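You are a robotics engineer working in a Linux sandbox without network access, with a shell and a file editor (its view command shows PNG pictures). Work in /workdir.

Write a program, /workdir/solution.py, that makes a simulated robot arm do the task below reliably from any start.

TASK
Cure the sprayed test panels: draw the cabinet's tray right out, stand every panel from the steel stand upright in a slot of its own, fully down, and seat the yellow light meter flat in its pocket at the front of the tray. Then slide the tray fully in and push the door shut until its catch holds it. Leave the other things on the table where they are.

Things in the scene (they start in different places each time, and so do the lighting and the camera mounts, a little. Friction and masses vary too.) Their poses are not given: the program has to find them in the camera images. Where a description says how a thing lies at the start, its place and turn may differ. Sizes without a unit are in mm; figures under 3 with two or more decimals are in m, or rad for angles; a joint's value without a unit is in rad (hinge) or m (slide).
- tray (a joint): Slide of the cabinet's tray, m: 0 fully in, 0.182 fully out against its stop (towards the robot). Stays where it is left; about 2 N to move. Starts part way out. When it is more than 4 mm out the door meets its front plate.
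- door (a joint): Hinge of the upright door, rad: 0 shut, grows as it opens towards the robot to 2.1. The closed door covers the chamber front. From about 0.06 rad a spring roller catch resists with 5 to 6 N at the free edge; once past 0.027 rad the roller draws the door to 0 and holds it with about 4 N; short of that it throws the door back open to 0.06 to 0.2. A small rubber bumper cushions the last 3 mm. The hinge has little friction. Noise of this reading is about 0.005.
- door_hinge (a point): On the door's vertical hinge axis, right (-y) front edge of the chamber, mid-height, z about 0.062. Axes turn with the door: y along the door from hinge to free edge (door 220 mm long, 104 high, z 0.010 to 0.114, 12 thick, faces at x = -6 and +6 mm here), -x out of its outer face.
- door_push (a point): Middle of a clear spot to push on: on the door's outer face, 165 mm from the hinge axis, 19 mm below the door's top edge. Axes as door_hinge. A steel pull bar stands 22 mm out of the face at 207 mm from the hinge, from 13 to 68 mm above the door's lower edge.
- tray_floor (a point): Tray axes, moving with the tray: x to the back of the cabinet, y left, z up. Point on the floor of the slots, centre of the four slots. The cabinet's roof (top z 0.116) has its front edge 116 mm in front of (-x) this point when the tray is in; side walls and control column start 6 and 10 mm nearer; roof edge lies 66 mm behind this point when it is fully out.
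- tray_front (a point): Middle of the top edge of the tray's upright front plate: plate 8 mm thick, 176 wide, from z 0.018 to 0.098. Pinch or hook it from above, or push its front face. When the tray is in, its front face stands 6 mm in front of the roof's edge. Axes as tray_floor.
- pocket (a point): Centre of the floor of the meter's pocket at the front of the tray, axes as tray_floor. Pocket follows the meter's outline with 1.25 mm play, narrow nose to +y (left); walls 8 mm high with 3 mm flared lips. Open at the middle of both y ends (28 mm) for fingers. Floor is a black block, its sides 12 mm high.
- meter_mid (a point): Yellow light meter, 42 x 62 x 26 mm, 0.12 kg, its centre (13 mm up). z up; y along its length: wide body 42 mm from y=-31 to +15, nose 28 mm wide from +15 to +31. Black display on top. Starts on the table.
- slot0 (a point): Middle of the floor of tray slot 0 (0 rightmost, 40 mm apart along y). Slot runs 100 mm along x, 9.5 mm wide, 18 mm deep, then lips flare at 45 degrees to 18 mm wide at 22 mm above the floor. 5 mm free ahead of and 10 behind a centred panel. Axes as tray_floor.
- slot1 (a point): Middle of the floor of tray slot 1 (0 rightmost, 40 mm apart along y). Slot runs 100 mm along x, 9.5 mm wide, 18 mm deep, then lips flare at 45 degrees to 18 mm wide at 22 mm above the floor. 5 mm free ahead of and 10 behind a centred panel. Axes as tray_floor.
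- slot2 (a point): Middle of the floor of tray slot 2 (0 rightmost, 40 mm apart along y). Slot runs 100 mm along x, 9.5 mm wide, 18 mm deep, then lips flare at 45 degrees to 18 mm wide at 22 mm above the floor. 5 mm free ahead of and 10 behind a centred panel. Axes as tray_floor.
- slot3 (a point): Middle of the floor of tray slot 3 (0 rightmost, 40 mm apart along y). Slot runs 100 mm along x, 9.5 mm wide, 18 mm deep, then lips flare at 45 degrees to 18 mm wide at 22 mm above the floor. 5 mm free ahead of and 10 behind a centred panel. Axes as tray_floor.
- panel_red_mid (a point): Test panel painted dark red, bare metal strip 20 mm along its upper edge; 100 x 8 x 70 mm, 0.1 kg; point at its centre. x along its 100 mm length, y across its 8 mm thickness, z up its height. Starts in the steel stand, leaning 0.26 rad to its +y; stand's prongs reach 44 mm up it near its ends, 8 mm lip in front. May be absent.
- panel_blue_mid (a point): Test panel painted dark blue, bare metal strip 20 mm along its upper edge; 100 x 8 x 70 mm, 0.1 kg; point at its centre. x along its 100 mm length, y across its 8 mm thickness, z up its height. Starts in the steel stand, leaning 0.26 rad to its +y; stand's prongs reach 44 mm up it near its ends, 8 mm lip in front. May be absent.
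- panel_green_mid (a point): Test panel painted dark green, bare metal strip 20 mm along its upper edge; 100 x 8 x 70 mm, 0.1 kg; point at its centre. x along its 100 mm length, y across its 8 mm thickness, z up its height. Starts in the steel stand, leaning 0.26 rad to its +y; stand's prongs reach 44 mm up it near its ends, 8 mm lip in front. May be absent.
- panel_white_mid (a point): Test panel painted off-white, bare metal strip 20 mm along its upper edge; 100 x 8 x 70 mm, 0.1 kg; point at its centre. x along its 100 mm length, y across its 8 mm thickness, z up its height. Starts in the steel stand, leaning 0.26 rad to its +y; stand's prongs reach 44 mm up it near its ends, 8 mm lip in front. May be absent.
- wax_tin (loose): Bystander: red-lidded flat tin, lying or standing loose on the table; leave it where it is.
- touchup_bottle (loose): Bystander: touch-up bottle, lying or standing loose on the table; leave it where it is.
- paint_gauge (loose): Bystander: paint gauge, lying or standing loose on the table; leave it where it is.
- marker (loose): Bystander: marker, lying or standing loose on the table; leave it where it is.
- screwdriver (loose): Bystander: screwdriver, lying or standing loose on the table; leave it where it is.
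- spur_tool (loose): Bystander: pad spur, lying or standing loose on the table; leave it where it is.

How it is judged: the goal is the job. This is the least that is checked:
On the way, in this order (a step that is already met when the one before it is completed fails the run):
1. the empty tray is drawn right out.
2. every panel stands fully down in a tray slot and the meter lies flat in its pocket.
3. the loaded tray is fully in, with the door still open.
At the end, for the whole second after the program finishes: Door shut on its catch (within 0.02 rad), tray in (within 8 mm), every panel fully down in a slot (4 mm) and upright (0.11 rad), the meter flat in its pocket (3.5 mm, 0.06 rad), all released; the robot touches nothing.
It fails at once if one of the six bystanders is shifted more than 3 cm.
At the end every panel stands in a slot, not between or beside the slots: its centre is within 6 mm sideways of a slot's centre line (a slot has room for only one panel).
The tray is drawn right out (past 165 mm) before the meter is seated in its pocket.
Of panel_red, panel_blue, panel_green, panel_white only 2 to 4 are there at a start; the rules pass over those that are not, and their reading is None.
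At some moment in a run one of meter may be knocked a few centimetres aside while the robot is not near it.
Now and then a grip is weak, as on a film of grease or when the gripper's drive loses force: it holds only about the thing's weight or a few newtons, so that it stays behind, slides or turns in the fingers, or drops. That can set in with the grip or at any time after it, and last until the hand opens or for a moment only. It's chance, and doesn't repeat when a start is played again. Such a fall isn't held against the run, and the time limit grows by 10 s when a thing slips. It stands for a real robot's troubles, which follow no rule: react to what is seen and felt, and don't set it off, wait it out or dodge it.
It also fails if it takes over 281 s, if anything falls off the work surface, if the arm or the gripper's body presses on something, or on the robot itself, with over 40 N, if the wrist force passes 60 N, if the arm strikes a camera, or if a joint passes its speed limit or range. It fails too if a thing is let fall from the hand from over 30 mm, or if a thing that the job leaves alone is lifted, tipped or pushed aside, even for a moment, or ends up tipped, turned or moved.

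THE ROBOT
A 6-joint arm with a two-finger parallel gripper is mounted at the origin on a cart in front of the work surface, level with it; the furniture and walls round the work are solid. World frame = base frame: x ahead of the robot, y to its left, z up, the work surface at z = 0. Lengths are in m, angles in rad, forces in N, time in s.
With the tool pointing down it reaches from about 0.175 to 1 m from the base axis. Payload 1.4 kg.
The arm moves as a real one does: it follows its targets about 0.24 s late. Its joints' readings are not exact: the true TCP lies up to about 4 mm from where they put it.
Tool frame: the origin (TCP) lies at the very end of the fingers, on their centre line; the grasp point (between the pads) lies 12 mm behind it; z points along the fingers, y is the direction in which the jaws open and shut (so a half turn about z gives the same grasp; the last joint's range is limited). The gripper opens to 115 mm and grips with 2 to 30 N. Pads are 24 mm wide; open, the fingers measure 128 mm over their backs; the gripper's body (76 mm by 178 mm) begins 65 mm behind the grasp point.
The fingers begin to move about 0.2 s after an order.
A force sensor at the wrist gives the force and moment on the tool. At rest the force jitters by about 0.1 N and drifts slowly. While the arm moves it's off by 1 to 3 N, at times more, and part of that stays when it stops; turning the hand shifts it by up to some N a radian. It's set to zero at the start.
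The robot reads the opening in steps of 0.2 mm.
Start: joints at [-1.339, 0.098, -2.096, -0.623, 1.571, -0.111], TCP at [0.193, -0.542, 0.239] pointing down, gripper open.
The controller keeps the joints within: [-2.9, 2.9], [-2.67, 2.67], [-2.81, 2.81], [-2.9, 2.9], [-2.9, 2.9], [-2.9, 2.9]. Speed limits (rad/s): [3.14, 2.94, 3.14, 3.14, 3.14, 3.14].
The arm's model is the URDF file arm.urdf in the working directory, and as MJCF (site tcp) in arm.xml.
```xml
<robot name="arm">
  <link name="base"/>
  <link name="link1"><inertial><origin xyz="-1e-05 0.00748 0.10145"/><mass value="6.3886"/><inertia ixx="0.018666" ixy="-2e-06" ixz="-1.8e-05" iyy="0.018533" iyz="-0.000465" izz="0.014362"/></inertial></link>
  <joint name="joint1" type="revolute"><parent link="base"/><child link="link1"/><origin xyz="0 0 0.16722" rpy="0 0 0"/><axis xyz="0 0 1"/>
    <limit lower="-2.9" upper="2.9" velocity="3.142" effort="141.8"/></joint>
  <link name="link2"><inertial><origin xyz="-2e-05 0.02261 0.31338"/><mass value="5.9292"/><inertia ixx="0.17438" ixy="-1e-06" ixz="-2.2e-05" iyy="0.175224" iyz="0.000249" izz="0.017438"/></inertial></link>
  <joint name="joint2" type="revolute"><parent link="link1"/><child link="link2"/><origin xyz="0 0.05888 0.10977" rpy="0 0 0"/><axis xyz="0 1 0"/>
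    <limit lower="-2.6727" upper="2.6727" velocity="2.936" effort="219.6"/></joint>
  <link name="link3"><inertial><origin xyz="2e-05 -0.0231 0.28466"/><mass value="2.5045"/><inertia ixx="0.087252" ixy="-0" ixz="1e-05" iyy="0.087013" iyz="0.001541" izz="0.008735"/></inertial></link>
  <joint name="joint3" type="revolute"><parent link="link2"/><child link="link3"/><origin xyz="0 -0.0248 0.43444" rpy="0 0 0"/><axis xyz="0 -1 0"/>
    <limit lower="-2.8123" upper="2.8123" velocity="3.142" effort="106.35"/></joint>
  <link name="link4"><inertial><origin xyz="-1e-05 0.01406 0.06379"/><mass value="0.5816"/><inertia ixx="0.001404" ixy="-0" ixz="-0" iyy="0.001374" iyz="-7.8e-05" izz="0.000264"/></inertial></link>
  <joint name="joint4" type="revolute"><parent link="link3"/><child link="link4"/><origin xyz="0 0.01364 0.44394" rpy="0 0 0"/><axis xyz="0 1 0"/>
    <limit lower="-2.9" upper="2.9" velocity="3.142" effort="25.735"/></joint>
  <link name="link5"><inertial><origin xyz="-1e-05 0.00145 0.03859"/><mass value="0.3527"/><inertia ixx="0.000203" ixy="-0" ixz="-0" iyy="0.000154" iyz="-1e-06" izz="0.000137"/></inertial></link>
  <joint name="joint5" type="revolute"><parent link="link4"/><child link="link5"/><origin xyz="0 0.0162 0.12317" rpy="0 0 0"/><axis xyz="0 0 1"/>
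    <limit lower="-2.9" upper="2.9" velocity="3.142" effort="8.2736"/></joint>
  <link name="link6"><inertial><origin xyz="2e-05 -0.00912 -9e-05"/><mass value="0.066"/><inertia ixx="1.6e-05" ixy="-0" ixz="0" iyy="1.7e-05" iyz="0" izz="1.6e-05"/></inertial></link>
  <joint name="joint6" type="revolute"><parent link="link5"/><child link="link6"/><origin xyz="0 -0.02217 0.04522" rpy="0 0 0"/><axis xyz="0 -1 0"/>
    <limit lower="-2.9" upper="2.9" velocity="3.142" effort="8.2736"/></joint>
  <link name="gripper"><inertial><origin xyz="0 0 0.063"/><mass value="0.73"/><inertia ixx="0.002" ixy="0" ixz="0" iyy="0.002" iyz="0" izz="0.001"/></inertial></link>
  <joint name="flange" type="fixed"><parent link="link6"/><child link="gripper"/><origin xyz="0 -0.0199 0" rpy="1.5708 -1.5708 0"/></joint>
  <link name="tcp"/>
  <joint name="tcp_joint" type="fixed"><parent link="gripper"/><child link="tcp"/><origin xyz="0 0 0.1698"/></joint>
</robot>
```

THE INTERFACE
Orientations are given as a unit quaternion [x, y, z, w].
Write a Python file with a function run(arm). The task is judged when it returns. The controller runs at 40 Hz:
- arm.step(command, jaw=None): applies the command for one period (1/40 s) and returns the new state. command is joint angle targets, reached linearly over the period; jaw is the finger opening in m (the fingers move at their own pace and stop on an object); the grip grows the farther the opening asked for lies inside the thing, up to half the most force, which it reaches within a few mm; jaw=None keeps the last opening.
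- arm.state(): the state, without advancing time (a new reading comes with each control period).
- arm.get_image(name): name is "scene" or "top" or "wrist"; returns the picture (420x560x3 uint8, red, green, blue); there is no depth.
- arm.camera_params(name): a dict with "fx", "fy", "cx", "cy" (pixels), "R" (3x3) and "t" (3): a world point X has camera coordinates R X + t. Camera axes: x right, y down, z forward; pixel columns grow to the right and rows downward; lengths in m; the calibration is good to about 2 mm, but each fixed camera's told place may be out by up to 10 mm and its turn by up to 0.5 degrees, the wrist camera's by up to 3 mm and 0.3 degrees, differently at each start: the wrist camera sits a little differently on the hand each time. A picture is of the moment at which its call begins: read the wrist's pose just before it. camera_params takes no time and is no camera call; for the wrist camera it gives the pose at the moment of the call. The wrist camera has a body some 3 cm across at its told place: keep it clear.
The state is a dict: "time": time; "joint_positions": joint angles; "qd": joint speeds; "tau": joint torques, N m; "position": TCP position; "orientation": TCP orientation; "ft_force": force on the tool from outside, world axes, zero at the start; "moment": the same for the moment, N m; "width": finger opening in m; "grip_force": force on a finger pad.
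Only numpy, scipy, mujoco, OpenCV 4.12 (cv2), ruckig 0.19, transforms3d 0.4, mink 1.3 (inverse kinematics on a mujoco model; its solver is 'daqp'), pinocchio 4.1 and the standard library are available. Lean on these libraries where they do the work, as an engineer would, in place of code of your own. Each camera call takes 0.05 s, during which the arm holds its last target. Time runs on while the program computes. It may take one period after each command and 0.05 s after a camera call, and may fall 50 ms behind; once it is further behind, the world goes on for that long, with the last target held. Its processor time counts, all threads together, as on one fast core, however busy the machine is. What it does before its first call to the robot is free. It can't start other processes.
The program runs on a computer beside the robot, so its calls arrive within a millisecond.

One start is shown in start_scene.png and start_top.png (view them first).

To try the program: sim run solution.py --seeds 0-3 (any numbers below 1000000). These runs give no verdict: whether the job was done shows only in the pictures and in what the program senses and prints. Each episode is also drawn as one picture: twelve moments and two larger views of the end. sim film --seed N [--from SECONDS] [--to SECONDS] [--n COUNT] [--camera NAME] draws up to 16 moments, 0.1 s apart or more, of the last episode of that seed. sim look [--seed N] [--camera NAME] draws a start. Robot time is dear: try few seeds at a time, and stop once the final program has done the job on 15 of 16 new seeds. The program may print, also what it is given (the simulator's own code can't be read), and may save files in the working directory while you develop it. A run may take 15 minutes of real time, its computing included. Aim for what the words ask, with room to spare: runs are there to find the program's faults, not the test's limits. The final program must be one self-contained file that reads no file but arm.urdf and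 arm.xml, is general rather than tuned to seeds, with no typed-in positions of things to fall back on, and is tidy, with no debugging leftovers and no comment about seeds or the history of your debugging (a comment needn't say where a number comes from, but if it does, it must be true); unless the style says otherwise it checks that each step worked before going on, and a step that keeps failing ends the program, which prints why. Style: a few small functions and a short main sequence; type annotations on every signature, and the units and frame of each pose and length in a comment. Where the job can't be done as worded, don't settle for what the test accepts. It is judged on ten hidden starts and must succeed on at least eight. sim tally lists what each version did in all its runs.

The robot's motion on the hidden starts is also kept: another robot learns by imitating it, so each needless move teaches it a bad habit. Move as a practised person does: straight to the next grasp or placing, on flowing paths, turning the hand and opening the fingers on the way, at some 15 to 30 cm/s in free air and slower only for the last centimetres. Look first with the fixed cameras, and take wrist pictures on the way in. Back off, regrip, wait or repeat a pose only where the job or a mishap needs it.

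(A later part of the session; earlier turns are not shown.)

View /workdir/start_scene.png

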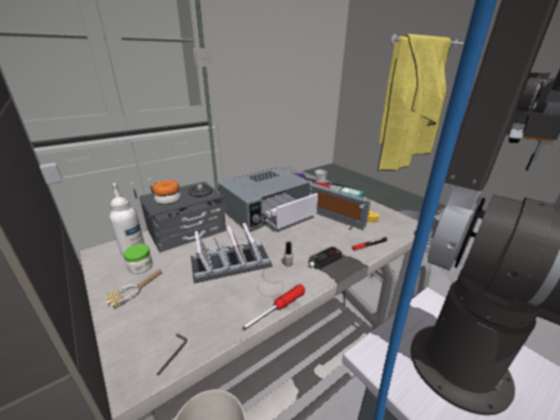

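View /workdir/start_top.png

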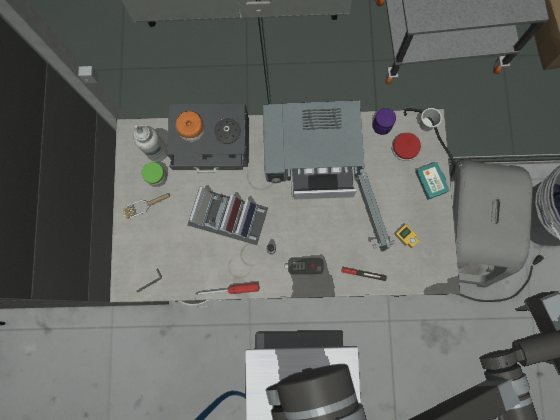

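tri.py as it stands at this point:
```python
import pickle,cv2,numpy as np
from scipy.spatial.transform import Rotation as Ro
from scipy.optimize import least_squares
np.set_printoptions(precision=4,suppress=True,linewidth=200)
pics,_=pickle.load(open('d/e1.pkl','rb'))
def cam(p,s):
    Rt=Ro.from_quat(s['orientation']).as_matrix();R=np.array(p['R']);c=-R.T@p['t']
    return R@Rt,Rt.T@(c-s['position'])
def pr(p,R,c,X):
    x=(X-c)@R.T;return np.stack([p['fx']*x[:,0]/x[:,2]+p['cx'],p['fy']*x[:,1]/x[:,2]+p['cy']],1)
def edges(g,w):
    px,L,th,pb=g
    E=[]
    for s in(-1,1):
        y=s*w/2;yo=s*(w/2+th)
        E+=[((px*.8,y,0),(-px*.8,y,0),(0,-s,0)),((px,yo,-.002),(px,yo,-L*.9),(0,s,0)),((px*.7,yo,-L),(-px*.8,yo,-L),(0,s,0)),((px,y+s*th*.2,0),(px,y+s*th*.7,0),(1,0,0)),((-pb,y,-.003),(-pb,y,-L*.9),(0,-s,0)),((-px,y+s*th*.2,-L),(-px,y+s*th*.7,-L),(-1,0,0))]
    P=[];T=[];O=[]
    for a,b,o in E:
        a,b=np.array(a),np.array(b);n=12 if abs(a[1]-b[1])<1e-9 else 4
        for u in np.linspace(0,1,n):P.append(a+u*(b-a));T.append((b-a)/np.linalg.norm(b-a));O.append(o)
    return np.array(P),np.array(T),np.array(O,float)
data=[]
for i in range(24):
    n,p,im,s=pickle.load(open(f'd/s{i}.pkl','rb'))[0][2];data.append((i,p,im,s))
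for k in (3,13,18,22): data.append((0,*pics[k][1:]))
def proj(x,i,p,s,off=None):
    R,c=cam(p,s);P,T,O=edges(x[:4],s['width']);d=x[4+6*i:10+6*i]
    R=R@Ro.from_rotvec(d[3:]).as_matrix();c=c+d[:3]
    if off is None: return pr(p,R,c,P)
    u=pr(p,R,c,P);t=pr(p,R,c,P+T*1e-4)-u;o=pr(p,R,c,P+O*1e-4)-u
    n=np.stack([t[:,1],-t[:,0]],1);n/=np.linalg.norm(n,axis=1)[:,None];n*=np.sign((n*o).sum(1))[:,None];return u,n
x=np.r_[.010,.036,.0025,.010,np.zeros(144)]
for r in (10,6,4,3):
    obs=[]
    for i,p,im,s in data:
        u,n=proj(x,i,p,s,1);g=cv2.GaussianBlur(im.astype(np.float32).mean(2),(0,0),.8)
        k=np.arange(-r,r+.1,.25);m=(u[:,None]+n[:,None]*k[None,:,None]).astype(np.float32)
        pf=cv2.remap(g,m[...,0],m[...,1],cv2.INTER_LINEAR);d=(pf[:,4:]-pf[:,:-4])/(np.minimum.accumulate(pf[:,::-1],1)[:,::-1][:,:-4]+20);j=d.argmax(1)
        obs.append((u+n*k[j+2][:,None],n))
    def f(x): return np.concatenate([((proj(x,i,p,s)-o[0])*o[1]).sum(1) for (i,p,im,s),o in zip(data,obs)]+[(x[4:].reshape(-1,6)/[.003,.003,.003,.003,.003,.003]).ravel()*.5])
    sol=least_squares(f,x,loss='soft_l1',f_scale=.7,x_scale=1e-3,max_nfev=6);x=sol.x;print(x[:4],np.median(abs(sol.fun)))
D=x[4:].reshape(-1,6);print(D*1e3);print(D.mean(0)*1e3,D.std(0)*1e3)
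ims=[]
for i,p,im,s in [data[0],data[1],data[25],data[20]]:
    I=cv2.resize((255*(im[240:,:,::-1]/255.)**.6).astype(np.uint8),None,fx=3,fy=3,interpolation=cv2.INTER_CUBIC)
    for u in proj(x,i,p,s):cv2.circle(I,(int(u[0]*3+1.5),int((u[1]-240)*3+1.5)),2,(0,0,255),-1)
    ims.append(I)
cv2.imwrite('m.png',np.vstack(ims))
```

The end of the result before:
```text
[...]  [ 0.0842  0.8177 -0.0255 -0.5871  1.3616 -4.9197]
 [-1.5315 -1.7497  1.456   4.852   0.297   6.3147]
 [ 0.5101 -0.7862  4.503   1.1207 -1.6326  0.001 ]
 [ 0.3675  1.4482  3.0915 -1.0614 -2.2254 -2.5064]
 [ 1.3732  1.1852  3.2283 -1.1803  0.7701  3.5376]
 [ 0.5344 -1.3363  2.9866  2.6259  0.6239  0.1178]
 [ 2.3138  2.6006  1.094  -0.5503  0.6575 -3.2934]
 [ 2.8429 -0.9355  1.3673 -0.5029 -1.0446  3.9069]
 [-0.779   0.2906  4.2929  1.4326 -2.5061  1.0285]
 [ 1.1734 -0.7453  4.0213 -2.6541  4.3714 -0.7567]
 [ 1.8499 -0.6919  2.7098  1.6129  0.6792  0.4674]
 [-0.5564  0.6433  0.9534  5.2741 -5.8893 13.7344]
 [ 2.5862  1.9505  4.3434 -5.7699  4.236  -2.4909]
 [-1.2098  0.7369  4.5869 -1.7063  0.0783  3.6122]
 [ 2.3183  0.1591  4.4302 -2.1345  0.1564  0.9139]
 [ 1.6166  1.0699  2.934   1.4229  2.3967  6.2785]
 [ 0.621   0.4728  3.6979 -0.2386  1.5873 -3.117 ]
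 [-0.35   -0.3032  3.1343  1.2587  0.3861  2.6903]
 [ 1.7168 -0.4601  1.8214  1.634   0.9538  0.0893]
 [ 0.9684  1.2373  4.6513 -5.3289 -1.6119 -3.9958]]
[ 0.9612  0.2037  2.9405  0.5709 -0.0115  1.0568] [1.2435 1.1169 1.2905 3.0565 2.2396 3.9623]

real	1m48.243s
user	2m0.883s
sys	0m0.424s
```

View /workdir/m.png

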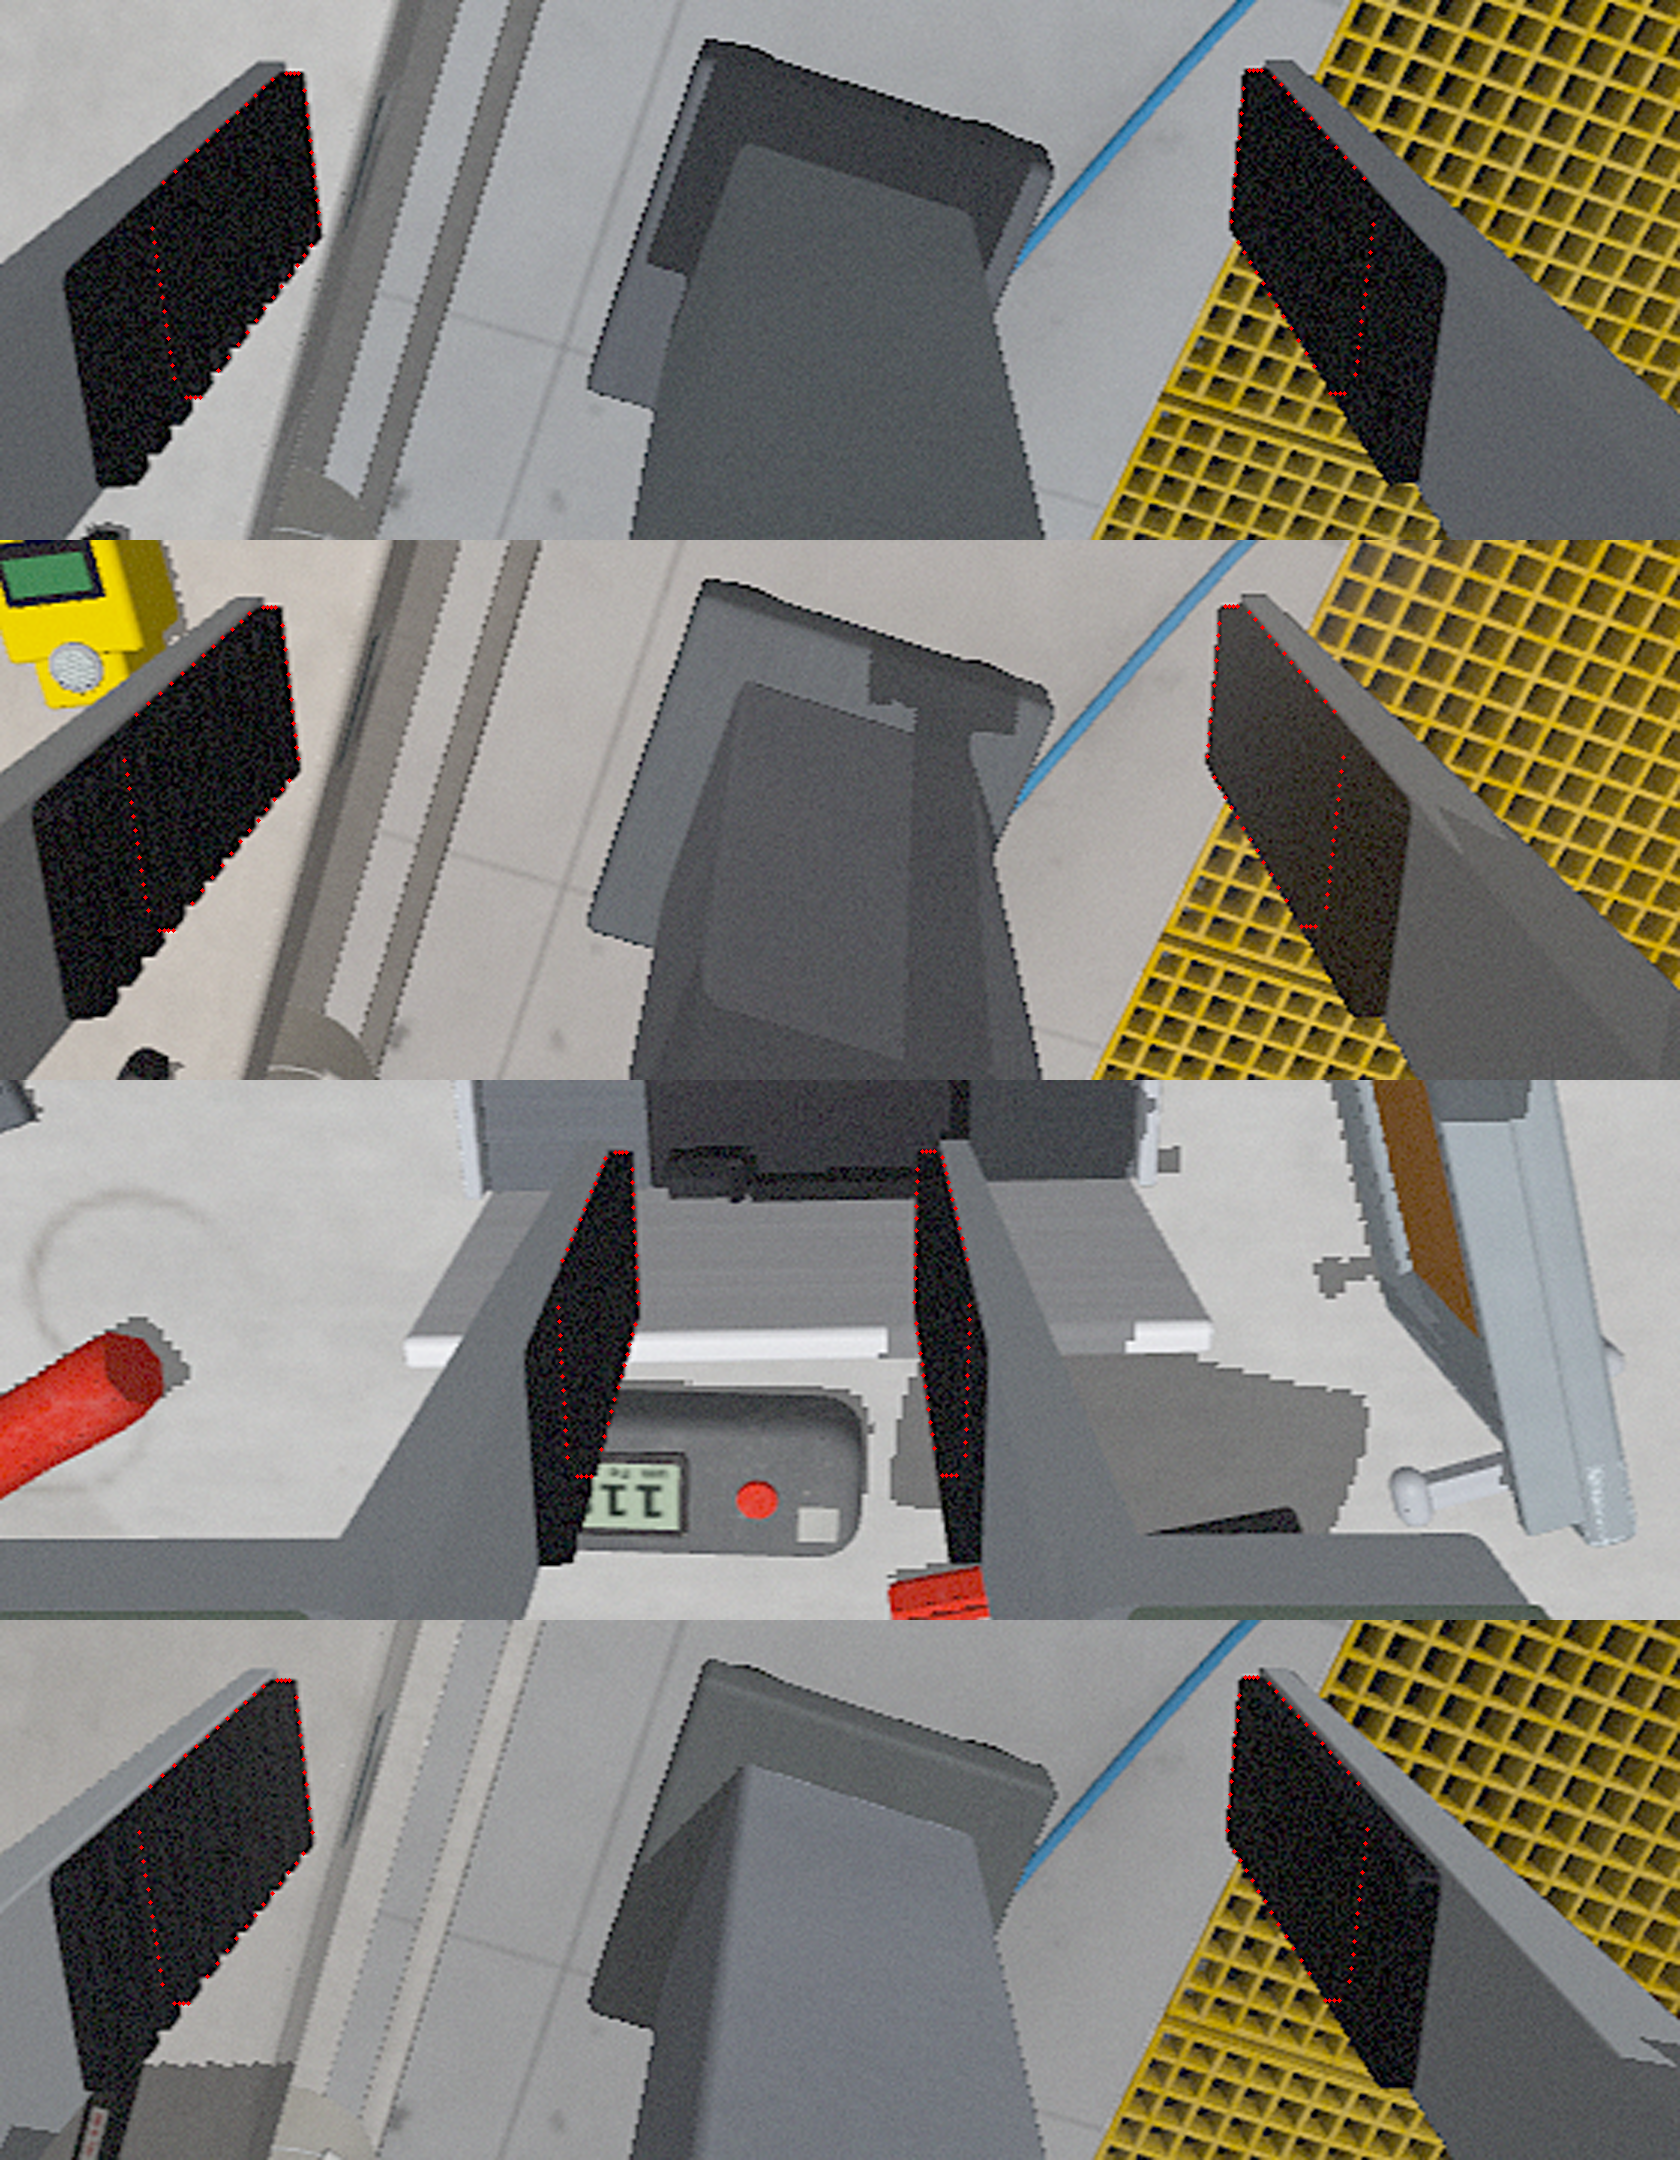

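```bash
cd /workdir; export OMP_NUM_THREADS=1 OPENBLAS_NUM_THREADS=1
sed -i 's/x=np.r_\[.010,.036,.0025,.010/x=np.r_[.0114,.044,.003,.0104/; s/x_scale=1e-3,max_nfev=6/x_scale=1e-3,max_nfev=6,jac_sparsity=SP(len(f(x)))/' tri.py
python - <<'E'
t=open('tri.py').read()
t=t.replace("x=np.r_[.0114","""def SP(n):
    S=np.zeros((n,148));m=(n-144)//len(data);S[:n-144,:4]=1
    for k,d in enumerate(data):S[k*m:(k+1)*m,4+6*d[0]:10+6*d[0]]=1
    S[n-144:,4:]=np.eye(144);return S
x=np.r_[.0114""")
open('tri.py','w').write(t)
E
time python tri.py
cat > bp.py <<'E'
import pickle,cv2,numpy as np,sys
from scipy.spatial.transform import Rotation as Ro
np.set_printoptions(precision=4,suppress=True,linewidth=200)
pics,_=pickle.load(open('d/e1.pkl','rb'))
def crop(items,sc=4):
    ims=[]
    for k,u,v,w,h in items:
        I=cv2.resize((255*(pics[k][2][v:v+h,u:u+w,::-1]/255.)**.7).astype(np.uint8),None,fx=sc,fy=sc,interpolation=cv2.INTER_CUBIC)
        for a in range((u//20+1)*20,u+w,20):cv2.putText(I,str(a),((a-u)*sc,12),0,.4,(0,0,255));cv2.line(I,((a-u)*sc+sc//2,0),((a-u)*sc+sc//2,20),(0,0,255))
        for a in range((v//20+1)*20,v+h,20):cv2.putText(I,str(a),(0,(a-v)*sc),0,.4,(0,0,255));cv2.line(I,(0,(a-v)*sc+sc//2),(20,(a-v)*sc+sc//2),(0,0,255))
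        ims.append(I)
    cv2.imwrite('m.png',np.vstack(ims))
if __name__=='__main__': crop([(13,100,0,400,300),(22,0,90,400,260)])
E
python bp.py
```

View /workdir/m.png

```text
[0.0106 0.0444 0.0036 0.0109] 1.5585537489173173
[0.0101 0.0461 0.0031 0.0119] 0.8092903264771443
[0.0098 0.0464 0.0029 0.012 ] 0.2959677704147885
[0.0098 0.0466 0.0028 0.012 ] 0.28000107571596394
[[  0.7894  -1.4219   3.4254   6.1764   1.6345  -1.6678]
 [ -0.1367   1.6384   2.7881   5.0925  -1.4313  -1.1922]
 [  1.1368  -0.3343   2.1028  -0.6771   0.0111   2.9512]
 [ -2.182   -1.062    2.9882   6.6348  -7.4607   3.0048]
 [ -1.8932  -0.0505   0.0655   3.3624  -0.7844  -2.8754]
 [ -3.0661  -1.1412   1.3393   2.9505   1.0267   3.3704]
 [ -2.4028  -1.1133   3.7785   3.7321 -10.9708  -0.6373]
 [ -0.9498   1.0508   3.2303   1.3719  -0.0291  -2.3266]
 [ -0.414    0.921    3.1127   0.9728  -0.3857   3.0522]
 [ -0.5672  -1.1546   3.5815   0.526    4.5282   1.6372]
 [  0.0753   1.6528   0.6441   4.303   -3.7485  -1.4844]
 [  1.2268  -0.5403   1.4194  -0.8323  -0.4553   0.2292]
 [ -1.9916  -0.5855   4.407    6.095    0.0276   2.8902]
 [ -0.5135  -1.449    4.0311   0.7017   3.7769   1.0863]
 [  0.137   -1.0611   2.8902   3.7922   0.1396   0.9881]
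 [ -1.387   -0.9667   0.6452   6.5882  -1.1317  24.5702]
 [  0.4791   0.5415   4.1048   0.8139   0.6184   1.1385]
 [ -3.2331   0.5547   4.2058  -0.6686  -2.9775   3.8788]
 [ -0.2922  -0.0432   2.2985  -1.3719  -8.0094   1.4375]
 [ -0.4353   1.0818   2.4166   2.3134  -0.5869   5.1322]
 [ -0.7569  -0.446    3.8622   4.5228   3.3224  -1.2088]
 [ -2.3923   0.1277   3.0845  -0.0869  -2.4037   0.3744]
 [  0.1649  -0.4924   1.6299   2.7503   1.2784  -0.8376]
 [ -2.6992   0.0335   1.3271   0.1349 -18.6081   0.4493]]
[-0.8876 -0.1775  2.6408  2.4666 -1.7758  1.8317] [1.294  0.9305 1.223  2.5051 4.9819 5.1744]

real	0m8.275s
user	0m7.962s
sys	0m0.244s
```

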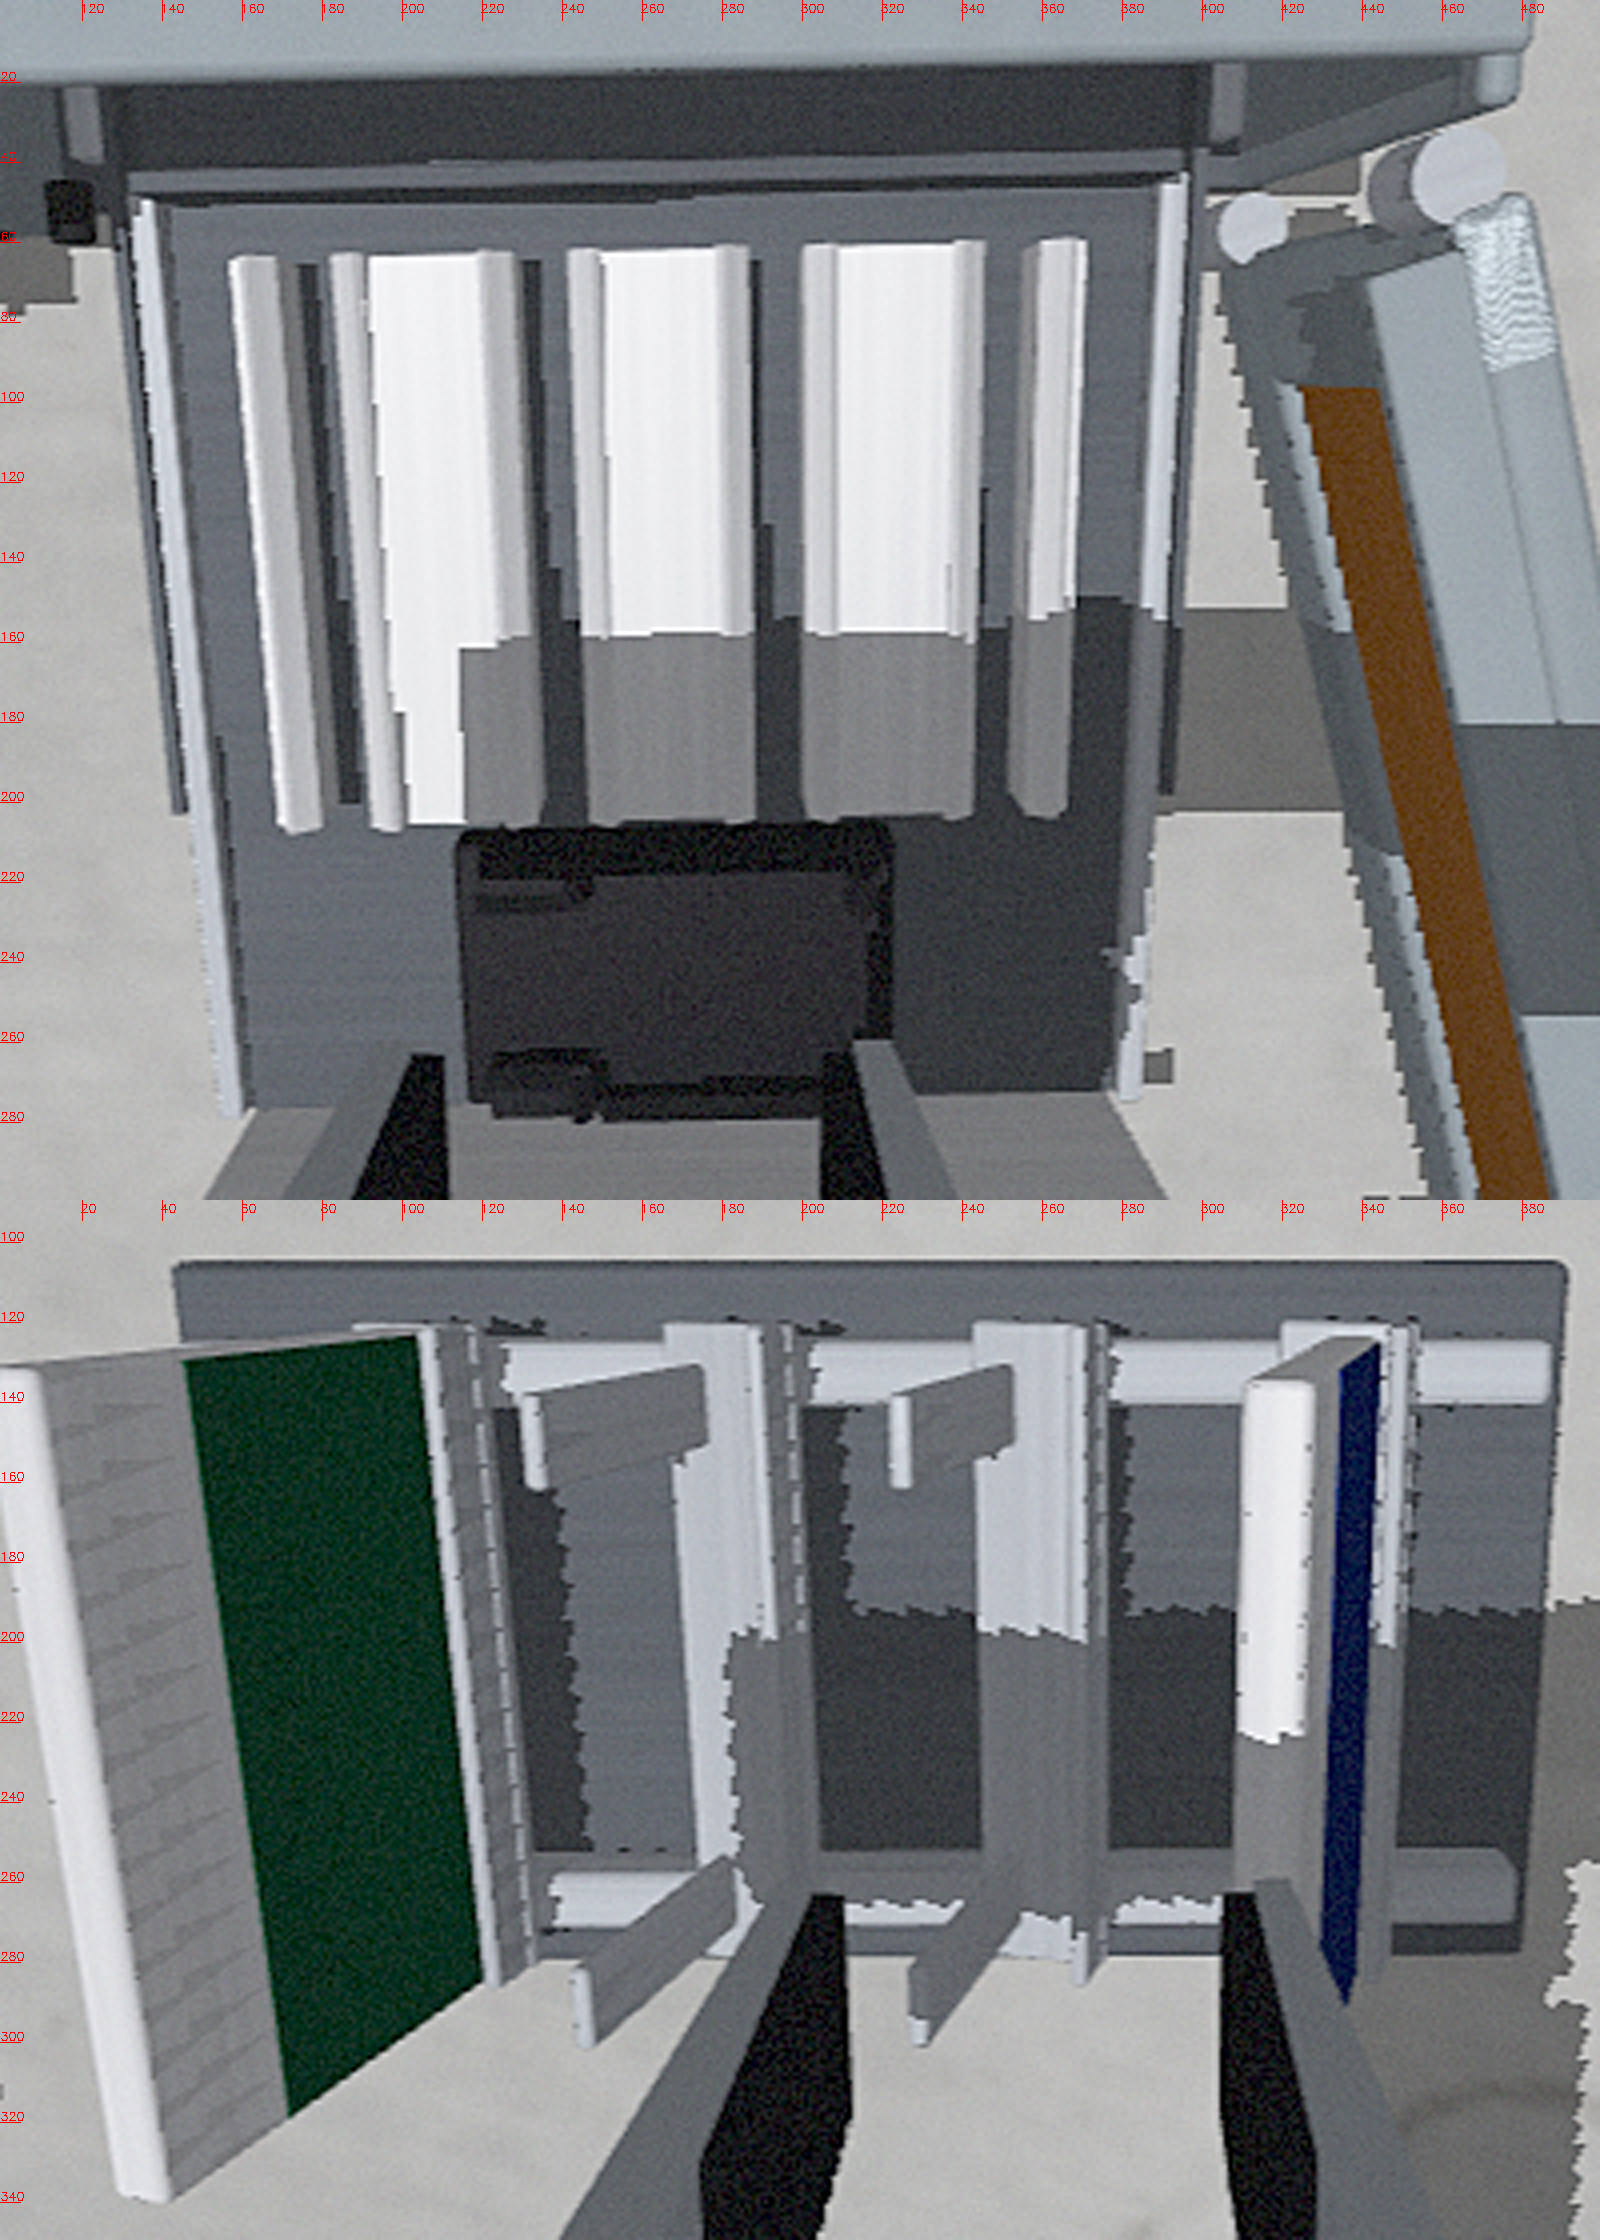

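```bash
cd /workdir; cat > vis.py <<'E'
from __future__ import annotations

import itertools
from dataclasses import dataclass, field
from typing import Any, Callable, Iterable, NamedTuple, Sequence

import cv2
import mujoco
import numpy as np
from numpy.lib.stride_tricks import sliding_window_view
from scipy.spatial.transform import Rotation

Array = np.ndarray
cv2.setNumThreads(1)


# ---------------------------------------------------------------- geometry

def frame(x: float = 0, y: float = 0, z: float = 0, yaw: float = 0, roll: float = 0, pitch: float = 0) -> Array:
    """Pose from a shift (m) and turns (rad) about z, then the new x, then the new y."""
    pose = np.eye(4)
    pose[:3, :3] = Rotation.from_euler("ZXY", [yaw, roll, pitch]).as_matrix()
    pose[:3, 3] = x, y, z
    return pose


def apply(pose: Array, points: Array | Sequence[float]) -> Array:
    """Points (m) of the pose's own frame, in its parent frame."""
    return np.asarray(points) @ pose[:3, :3].T + pose[:3, 3]


def yaw_of(pose: Array) -> float:
    """Heading (rad) of the pose's x axis in its parent frame."""
    return float(np.arctan2(pose[1, 0], pose[0, 0]))


class Box(NamedTuple):
    pose: Array  # of its centre, in the frame of the thing it belongs to
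    half: Array  # half sizes, m
    tone: int    # +1 lighter than what lies behind it, -1 darker, 0 either


def box(x: tuple[float, float], y: tuple[float, float], z: tuple[float, float], tone: int = 0) -> Box:
    """Box from its extents in mm, in the frame of the thing it belongs to."""
    ends = np.sort([x, y, z]) / 1000
    return Box(frame(*ends.mean(1)), np.diff(ends)[:, 0] / 2, tone)


def placed(boxes: Iterable[Box], pose: Array) -> list[Box]:
    """The boxes of a thing at `pose`, in that pose's parent frame."""
    return [b._replace(pose=pose @ b.pose) for b in boxes]


# ---------------------------------------------------------------- finding box models in pictures

@dataclass
class View:
    rgb: Array                  # the picture
    lens: Array                 # 3x3 camera matrix, pixels
    pose: Array                 # of the camera, world
    screens: list[Box] = field(default_factory=list)  # what hides parts of the scene, world

    def __post_init__(self) -> None:
        grey = cv2.cvtColor(self.rgb, cv2.COLOR_RGB2GRAY).astype(np.float32)
        self.shade = np.log(cv2.GaussianBlur(grey, (0, 0), 0.8) + 20)  # log: a shadow keeps contrasts

    def pixels(self, points: Array) -> Array:
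        """Pixels at which world points (m) appear."""
        seen = (points - self.pose[:3, 3]) @ self.pose[:3, :3] @ self.lens.T
        return seen[..., :2] / seen[..., 2:]

    def on_plane(self, pixels: Array, z: float) -> Array:
        """World points (m) at height z that appear at these pixels."""
        rays = np.c_[pixels, np.ones(len(pixels))] @ np.linalg.inv(self.lens).T @ self.pose[:3, :3].T
        return self.pose[:3, 3] + rays * ((z - self.pose[2, 3]) / rays[:, 2:])

    def shows(self, points: Array, boxes: Sequence[Box] = ()) -> Array:
        """Which world points (m) are in the picture and hidden by neither `boxes` (world) nor the screens."""
        pixels = self.pixels(points)
        free = ((pixels > 3) & (pixels < np.array(self.rgb.shape[1::-1]) - 4)).all(1)
        for b in (*boxes, *self.screens):
            start = (points - b.pose[:3, 3]) @ b.pose[:3, :3]
            ray = (self.pose[:3, 3] - points) @ b.pose[:3, :3] + 1e-12
            low, high = (-b.half + 2e-4 - start) / ray, (b.half - 2e-4 - start) / ray
            enter, leave = np.minimum(low, high).max(1), np.maximum(low, high).min(1)
            free &= (enter > leave) | (leave < 0) | (enter > 1)
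        return free


class Outline(NamedTuple):
    points: Array   # on the silhouettes of a thing's boxes, m, the thing's frame
    along: Array    # direction of the edge at each point
    inward: Array   # direction from each point into its box
    tone: Array


def outline(view: View, boxes: Sequence[Box], pose: Array, spacing: float) -> Outline:
    """Points `spacing` (m) apart on the visible silhouettes of a thing at `pose` (world)."""
    eye = apply(np.linalg.inv(pose), view.pose[:3, 3])
    rows = [np.zeros((0, 10))]
    for b in boxes:
        axes, centre = b.pose[:3, :3].T, b.pose[:3, 3]
        local_eye = axes @ (eye - centre)
        for (i, j, k), sj, sk in itertools.product(((0, 1, 2), (1, 2, 0), (2, 0, 1)), (-1, 1), (-1, 1)):
            if (sj * local_eye[j] > b.half[j]) != (sk * local_eye[k] > b.half[k]):
                count = round(2 * b.half[i] / spacing)
                steps = ((np.arange(count) + 0.5) * 2 / max(count, 1) - 1) * b.half[i]
                out = sj * b.half[j] * axes[j] + sk * b.half[k] * axes[k]
                row = np.tile(np.concatenate([centre + out, axes[i], -out / np.linalg.norm(out), [b.tone]]), (count, 1))
                row[:, :3] += steps[:, None] * axes[i]
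                rows.append(row)
    table = np.concatenate(rows)
    table = table[view.shows(apply(pose, table[:, :3]), placed(boxes, pose))]
    return Outline(table[:, :3], table[:, 3:6], table[:, 6:9], table[:, 9])


def flatten(edges: Outline, pose: Array, project: Callable[[Array], Array]) -> tuple[Array, Array]:
    """An outline at `pose` (world) under a projection: its 2D points and their inward unit normals."""
    at, along, inward = (project(apply(pose, edges.points + 1e-4 * d)) for d in (0, edges.along, edges.inward))
    normals = (along - at)[:, ::-1] * (1, -1)
    normals *= np.sign((normals * (inward - at)).sum(1, keepdims=True))
    return at, normals / (np.linalg.norm(normals, axis=1, keepdims=True) + 1e-12)


def sample(image: Array, pixels: Array) -> Array:
    """The image's values at a 2D array of pixels."""
    return cv2.remap(image, pixels.astype(np.float32), None, cv2.INTER_LINEAR, borderMode=cv2.BORDER_REPLICATE)


def search(view: View, boxes: Sequence[Box], guess: Array, reach: tuple[float, float],
           turns: Iterable[float], cell: float, spacing: float = 0.006) -> tuple[Array, float]:
    """Best world pose within `reach` (m, level, along and across the guess) and `turns` (rad) of a guess.

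    Shifts are tried `cell` (m) apart. Also returns the mean edge strength there, 0 to 1.
    """
    edges = outline(view, boxes, guess, spacing)
    if len(edges.points) < 8:
        return guess, 0.0
    ground = frame(*guess[:2, 3], apply(guess, edges.points)[:, 2].mean(), yaw_of(guess))

    def to_cells(points: Array) -> Array:
        return apply(np.linalg.inv(ground), view.on_plane(view.pixels(points), ground[2, 3]))[:, :2] / cell

    poses = [frame(*guess[:3, 3], turn) @ frame(*-guess[:3, 3]) @ guess for turn in turns]
    flat = [flatten(edges, pose, to_cells) for pose in poses]
    steps = np.ceil(np.array(reach) / cell).astype(int)
    spots = np.concatenate([at for at, _ in flat]).round().astype(int)
    first, last = spots.min(0), spots.max(0)
    grid = np.mgrid[first[0] - steps[0]:last[0] + steps[0] + 1, first[1] - steps[1]:last[1] + steps[1] + 1, :1]
    plan = sample(view.shade, view.pixels(apply(ground, grid[..., 0].transpose(1, 2, 0) * cell)))
    slope = np.array([cv2.Sobel(plan, -1, 0, 1), cv2.Sobel(plan, -1, 1, 0)])
    slope /= np.hypot(*slope) + 0.5
    windows = sliding_window_view(slope, 2 * steps + 1, axis=(1, 2))
    best = guess, 0.0
    for pose, (at, normals) in zip(poses, flat):
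        score = np.zeros(2 * steps + 1, np.float32)
        for (i, j), (a, b), tone in zip(at.round().astype(int) - first, normals.tolist(), edges.tone.tolist()):
            rise = a * windows[0, i, j] + b * windows[1, i, j]
            score += tone * rise if tone else np.abs(rise)
        if score.max() / len(at) > best[1]:
            shift = (np.unravel_index(score.argmax(), score.shape) - steps) * cell
            best = frame(*ground[:3, :2] @ shift) @ pose, float(score.max()) / len(at)
    return best


def nearest_edges(view: View, at: Array, normals: Array, tone: Array, reach: float) -> tuple[Array, Array]:
    """Offset (pixels, along the normals) to the best edge within `reach`, and its strength, 0 to 1."""
    steps = np.arange(-reach - 1, reach + 1.1, 0.5)
    profile = sample(view.shade, at[:, None] + steps[:, None] * normals[:, None])
    rise = profile[:, 4:] - profile[:, :-4]
    rise = np.where(tone[:, None] == 0, np.abs(rise), tone[:, None] * rise).clip(0)
    peaks = (rise >= np.roll(rise, 1, 1)) & (rise >= np.roll(rise, -1, 1))
    strength = peaks * rise / (rise + 0.12)
    pick = (strength * np.exp(-0.5 * (steps[2:-2] / reach) ** 2)).argmax(1)
    return steps[2:-2][pick], strength[np.arange(len(at)), pick]


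def fit(view: View, boxes: Sequence[Box], start: Array, slack: Sequence[float],
        spacing: float = 0.004, reaches: Sequence[float] = (5, 3, 2, 2)) -> tuple[Array, float]:
    """Refine a world pose on the picture's edges; `slack` is how far it may give (world x y z m, turns rad).

    Also returns the mean edge strength under the fitted outline, 0 to 1.
    """
    edges = outline(view, boxes, start, spacing)
    if len(edges.points) < 8:
        return start, 0.0
    pose, total, scale = start.copy(), np.zeros(6), np.asarray(slack)
    for reach in reaches:
        at, normals = flatten(edges, pose, view.pixels)
        offset, strength = nearest_edges(view, at, normals, edges.tone, reach)
        points = apply(pose, edges.points)
        shift = np.stack([((view.pixels(points + d) - at) * normals).sum(1) for d in np.eye(3) * 1e-4], 1) / 1e-4
        jacobian = np.c_[shift, np.cross(points - pose[:3, 3], shift)] * scale
        step = np.zeros(6)
        for _ in range(4):
            weight = 0.2 * strength ** 2 / (1 + ((offset - jacobian @ step) / (0.35 * reach)) ** 2)
            step = np.linalg.solve(jacobian.T * weight @ jacobian + np.eye(6), jacobian.T @ (weight * offset) - total)
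        total += step
        pose[:3, 3] += step[:3] * scale[:3]
        pose[:3, :3] = Rotation.from_rotvec(step[3:] * scale[3:]).as_matrix() @ pose[:3, :3]
    return pose, float((strength * (np.abs(offset - jacobian @ step) < 1.2)).mean())
E
cat > dev.py <<'E'
from vis import *
import pickle
from scipy.optimize import least_squares
np.set_printoptions(precision=4,suppress=True,linewidth=200)
def tcp(s):
    T=np.eye(4);T[:3,:3]=Rotation.from_quat(s['orientation']).as_matrix();T[:3,3]=s['position'];return T
def fingers(w): 
    w*=500;return [box((-14,14),(s*w,s*(w+8)),(-80,1)) for s in(-1,1)]+[box((-15,15),(-90,90),(-100,-75))]
def mk(pic,corr=np.eye(4),f=1):
    n,p,im,s=pic;K=np.array([[p['fx']*f,0,p['cx']],[0,p['fy']*f,p['cy']],[0,0,1]]);T=np.eye(4);T[:3,:3]=p['R'];T[:3,3]=p['t'];T=np.linalg.inv(T)
    if n!='wrist':return View(im,K,T)
    H=tcp(s);return View(im,K,H@corr@np.linalg.inv(H)@T,placed(fingers(s['width']),H))
def draw(view,items,sc=2,roi=None,sp=.004):
    I=cv2.resize((255*(view.rgb[...,::-1]/255.)**.75).astype(np.uint8),None,fx=sc,fy=sc,interpolation=cv2.INTER_CUBIC)
    for boxes,pose in items:
        e=outline(view,boxes,pose,sp)
        for u,t in zip(view.pixels(apply(pose,e.points)),e.tone):cv2.circle(I,tuple(int(a) for a in (u+.5)*sc*8-4),int(8*min(1.4,.6*sc)),{1:(0,0,255),-1:(0,255,0),0:(255,0,255)}[int(t)],-1,cv2.LINE_AA,3)
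    return I if roi is None else I[int(roi[1]*sc):int(roi[3]*sc),int(roi[0]*sc):int(roi[2]*sc)]
def tile(ims,nc,f='m.png'):
    ims=list(ims)
    while len(ims)%nc: ims.append(ims[0]*0)
    cv2.imwrite(f,np.vstack([np.hstack(ims[i:i+nc]) for i in range(0,len(ims),nc)]))
def calib(views,model,x0,sig,reaches=(8,6,4,3,2,2),sp=.004):
    "model(x,k)->(boxes,pose). free-geometry fit"
    x=np.array(x0,float);x0=x.copy();sig=np.array(sig,float)
    for r in reaches:
        obs=[]
        for k,v in enumerate(views):
            b,P=model(x,k);e=outline(v,b,P,sp)
            at,n=flatten(e,P,v.pixels);o,s=nearest_edges(v,at,n,e.tone,r)
            loc=[(e.points-q.pose[:3,3])@q.pose[:3,:3]/q.half for q in b]
            idx=np.argmin([abs(np.sort(abs(l),1)[:,1:]-1).sum(1) for l in loc],0)
            obs.append((idx,np.array([loc[j][i] for i,j in enumerate(idx)]),at+n*o[:,None],n,s))
        def f(x):
            R=[]
            for k,(v,(idx,l,u,n,s)) in enumerate(zip(views,obs)):
                b,P=model(x,k);M=np.array([P@q.pose for q in b])[idx];h=np.array([q.half for q in b])[idx]
                X=np.einsum('nij,nj->ni',M[:,:3,:3],l*h)+M[:,:3,3];R.append(((v.pixels(X)-u)*n).sum(1)*s)
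            return np.concatenate(R+[(x-x0)/sig])
        sol=least_squares(f,x,loss='cauchy',f_scale=.25*r,x_scale=sig,max_nfev=10);x=sol.x
    print('res',np.median(abs(sol.fun)),sol.cost);return x
E
cat > g1.py <<'E'
from dev import *
pics,_=pickle.load(open('d/e1.pkl','rb'))
corr=frame(.0017,-.0013,.0008)
v=mk(pics[13],corr)
for nm,u,z in [('ribs',[(192,63),(336,61),(202,206),(335,203)],.04),('pocket',[(213,207),(322,205),(216,275)],.034),('plate',[(136,333),(403,329)],.098),('rail',[(135,50),(393,44),(157,278),(382,274)],.035),('roof',[(100,20),(480,11)],.116),('hinge',[(464,43)],.114),('door',[(538,393)],.114)]: print(nm,v.on_plane(np.array(u),z))
v=mk(pics[22],corr);S=frame(.5,.25,0,.33)
for nm,u,z in [('base',[(42,105),(391,105),(379,278)],.003),('rail',[(387,125),(386,140),(376,253),(377,271)],.008),('ledge',[(165,121),(243,121),(319,121),(190,121),(276,280)],.012),('top',[(310,135),(328,135),(30,338),(41,340),(8,132)],.078)]: print(nm,apply(np.linalg.inv(S),v.on_plane(np.array(u),z)))
v=mk(pics[0])
print(v.on_plane(np.array([(260.5,107),(358.5,105.5),(360,171),(281,172),(261,175.5),(289,199.5),(353,198.5),(299,112),(340,132)]),.116))
E
python g1.py
```

```text
ribs [[ 0.6277 -0.0081  0.04  ]
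 [ 0.6288 -0.1065  0.04  ]
 [ 0.5268 -0.0103  0.04  ]
 [ 0.5289 -0.1092  0.04  ]]
pocket [[ 0.5244 -0.0176  0.034 ]
 [ 0.5258 -0.1002  0.034 ]
 [ 0.4688 -0.0178  0.034 ]]
plate [[ 0.4557  0.0267  0.098 ]
 [ 0.4583 -0.1483  0.098 ]]
rail [[ 0.6366  0.0317  0.035 ]
 [ 0.6401 -0.146   0.035 ]
 [ 0.4667  0.0289  0.035 ]
 [ 0.4698 -0.1489  0.035 ]]
roof [[ 0.6431  0.0232  0.116 ]
 [ 0.6468 -0.1676  0.116 ]]
hinge [[ 0.632  -0.1621  0.114 ]]
door [[ 0.4218 -0.2327  0.114 ]]
base [[ 0.0648  0.1403  0.003 ]
 [ 0.0649 -0.0776  0.003 ]
 [-0.0521 -0.0774  0.003 ]]
rail [[ 0.0529 -0.0746  0.008 ]
 [ 0.0436 -0.0746  0.008 ]
 [-0.0317 -0.073   0.008 ]
 [-0.0447 -0.0744  0.008 ]]
ledge [[ 0.0555  0.0621  0.012 ]
 [ 0.0555  0.0145  0.012 ]
 [ 0.0555 -0.0319  0.012 ]
 [ 0.0555  0.0468  0.012 ]
 [-0.0495 -0.0057  0.012 ]]
top [[ 0.053  -0.021   0.078 ]
 [ 0.053  -0.0294  0.078 ]
 [-0.0527  0.124   0.078 ]
 [-0.0539  0.1184  0.078 ]
 [ 0.0543  0.1185  0.078 ]]
[[ 0.8338  0.1029  0.116 ]
 [ 0.8364 -0.1718  0.116 ]
 [ 0.6461 -0.1687  0.116 ]
 [ 0.6447  0.0469  0.116 ]
 [ 0.6352  0.1015  0.116 ]
 [ 0.5677  0.0259  0.116 ]
 [ 0.5693 -0.1469  0.116 ]
 [ 0.8182 -0.0047  0.116 ]
 [ 0.7585 -0.1175  0.116 ]]
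```

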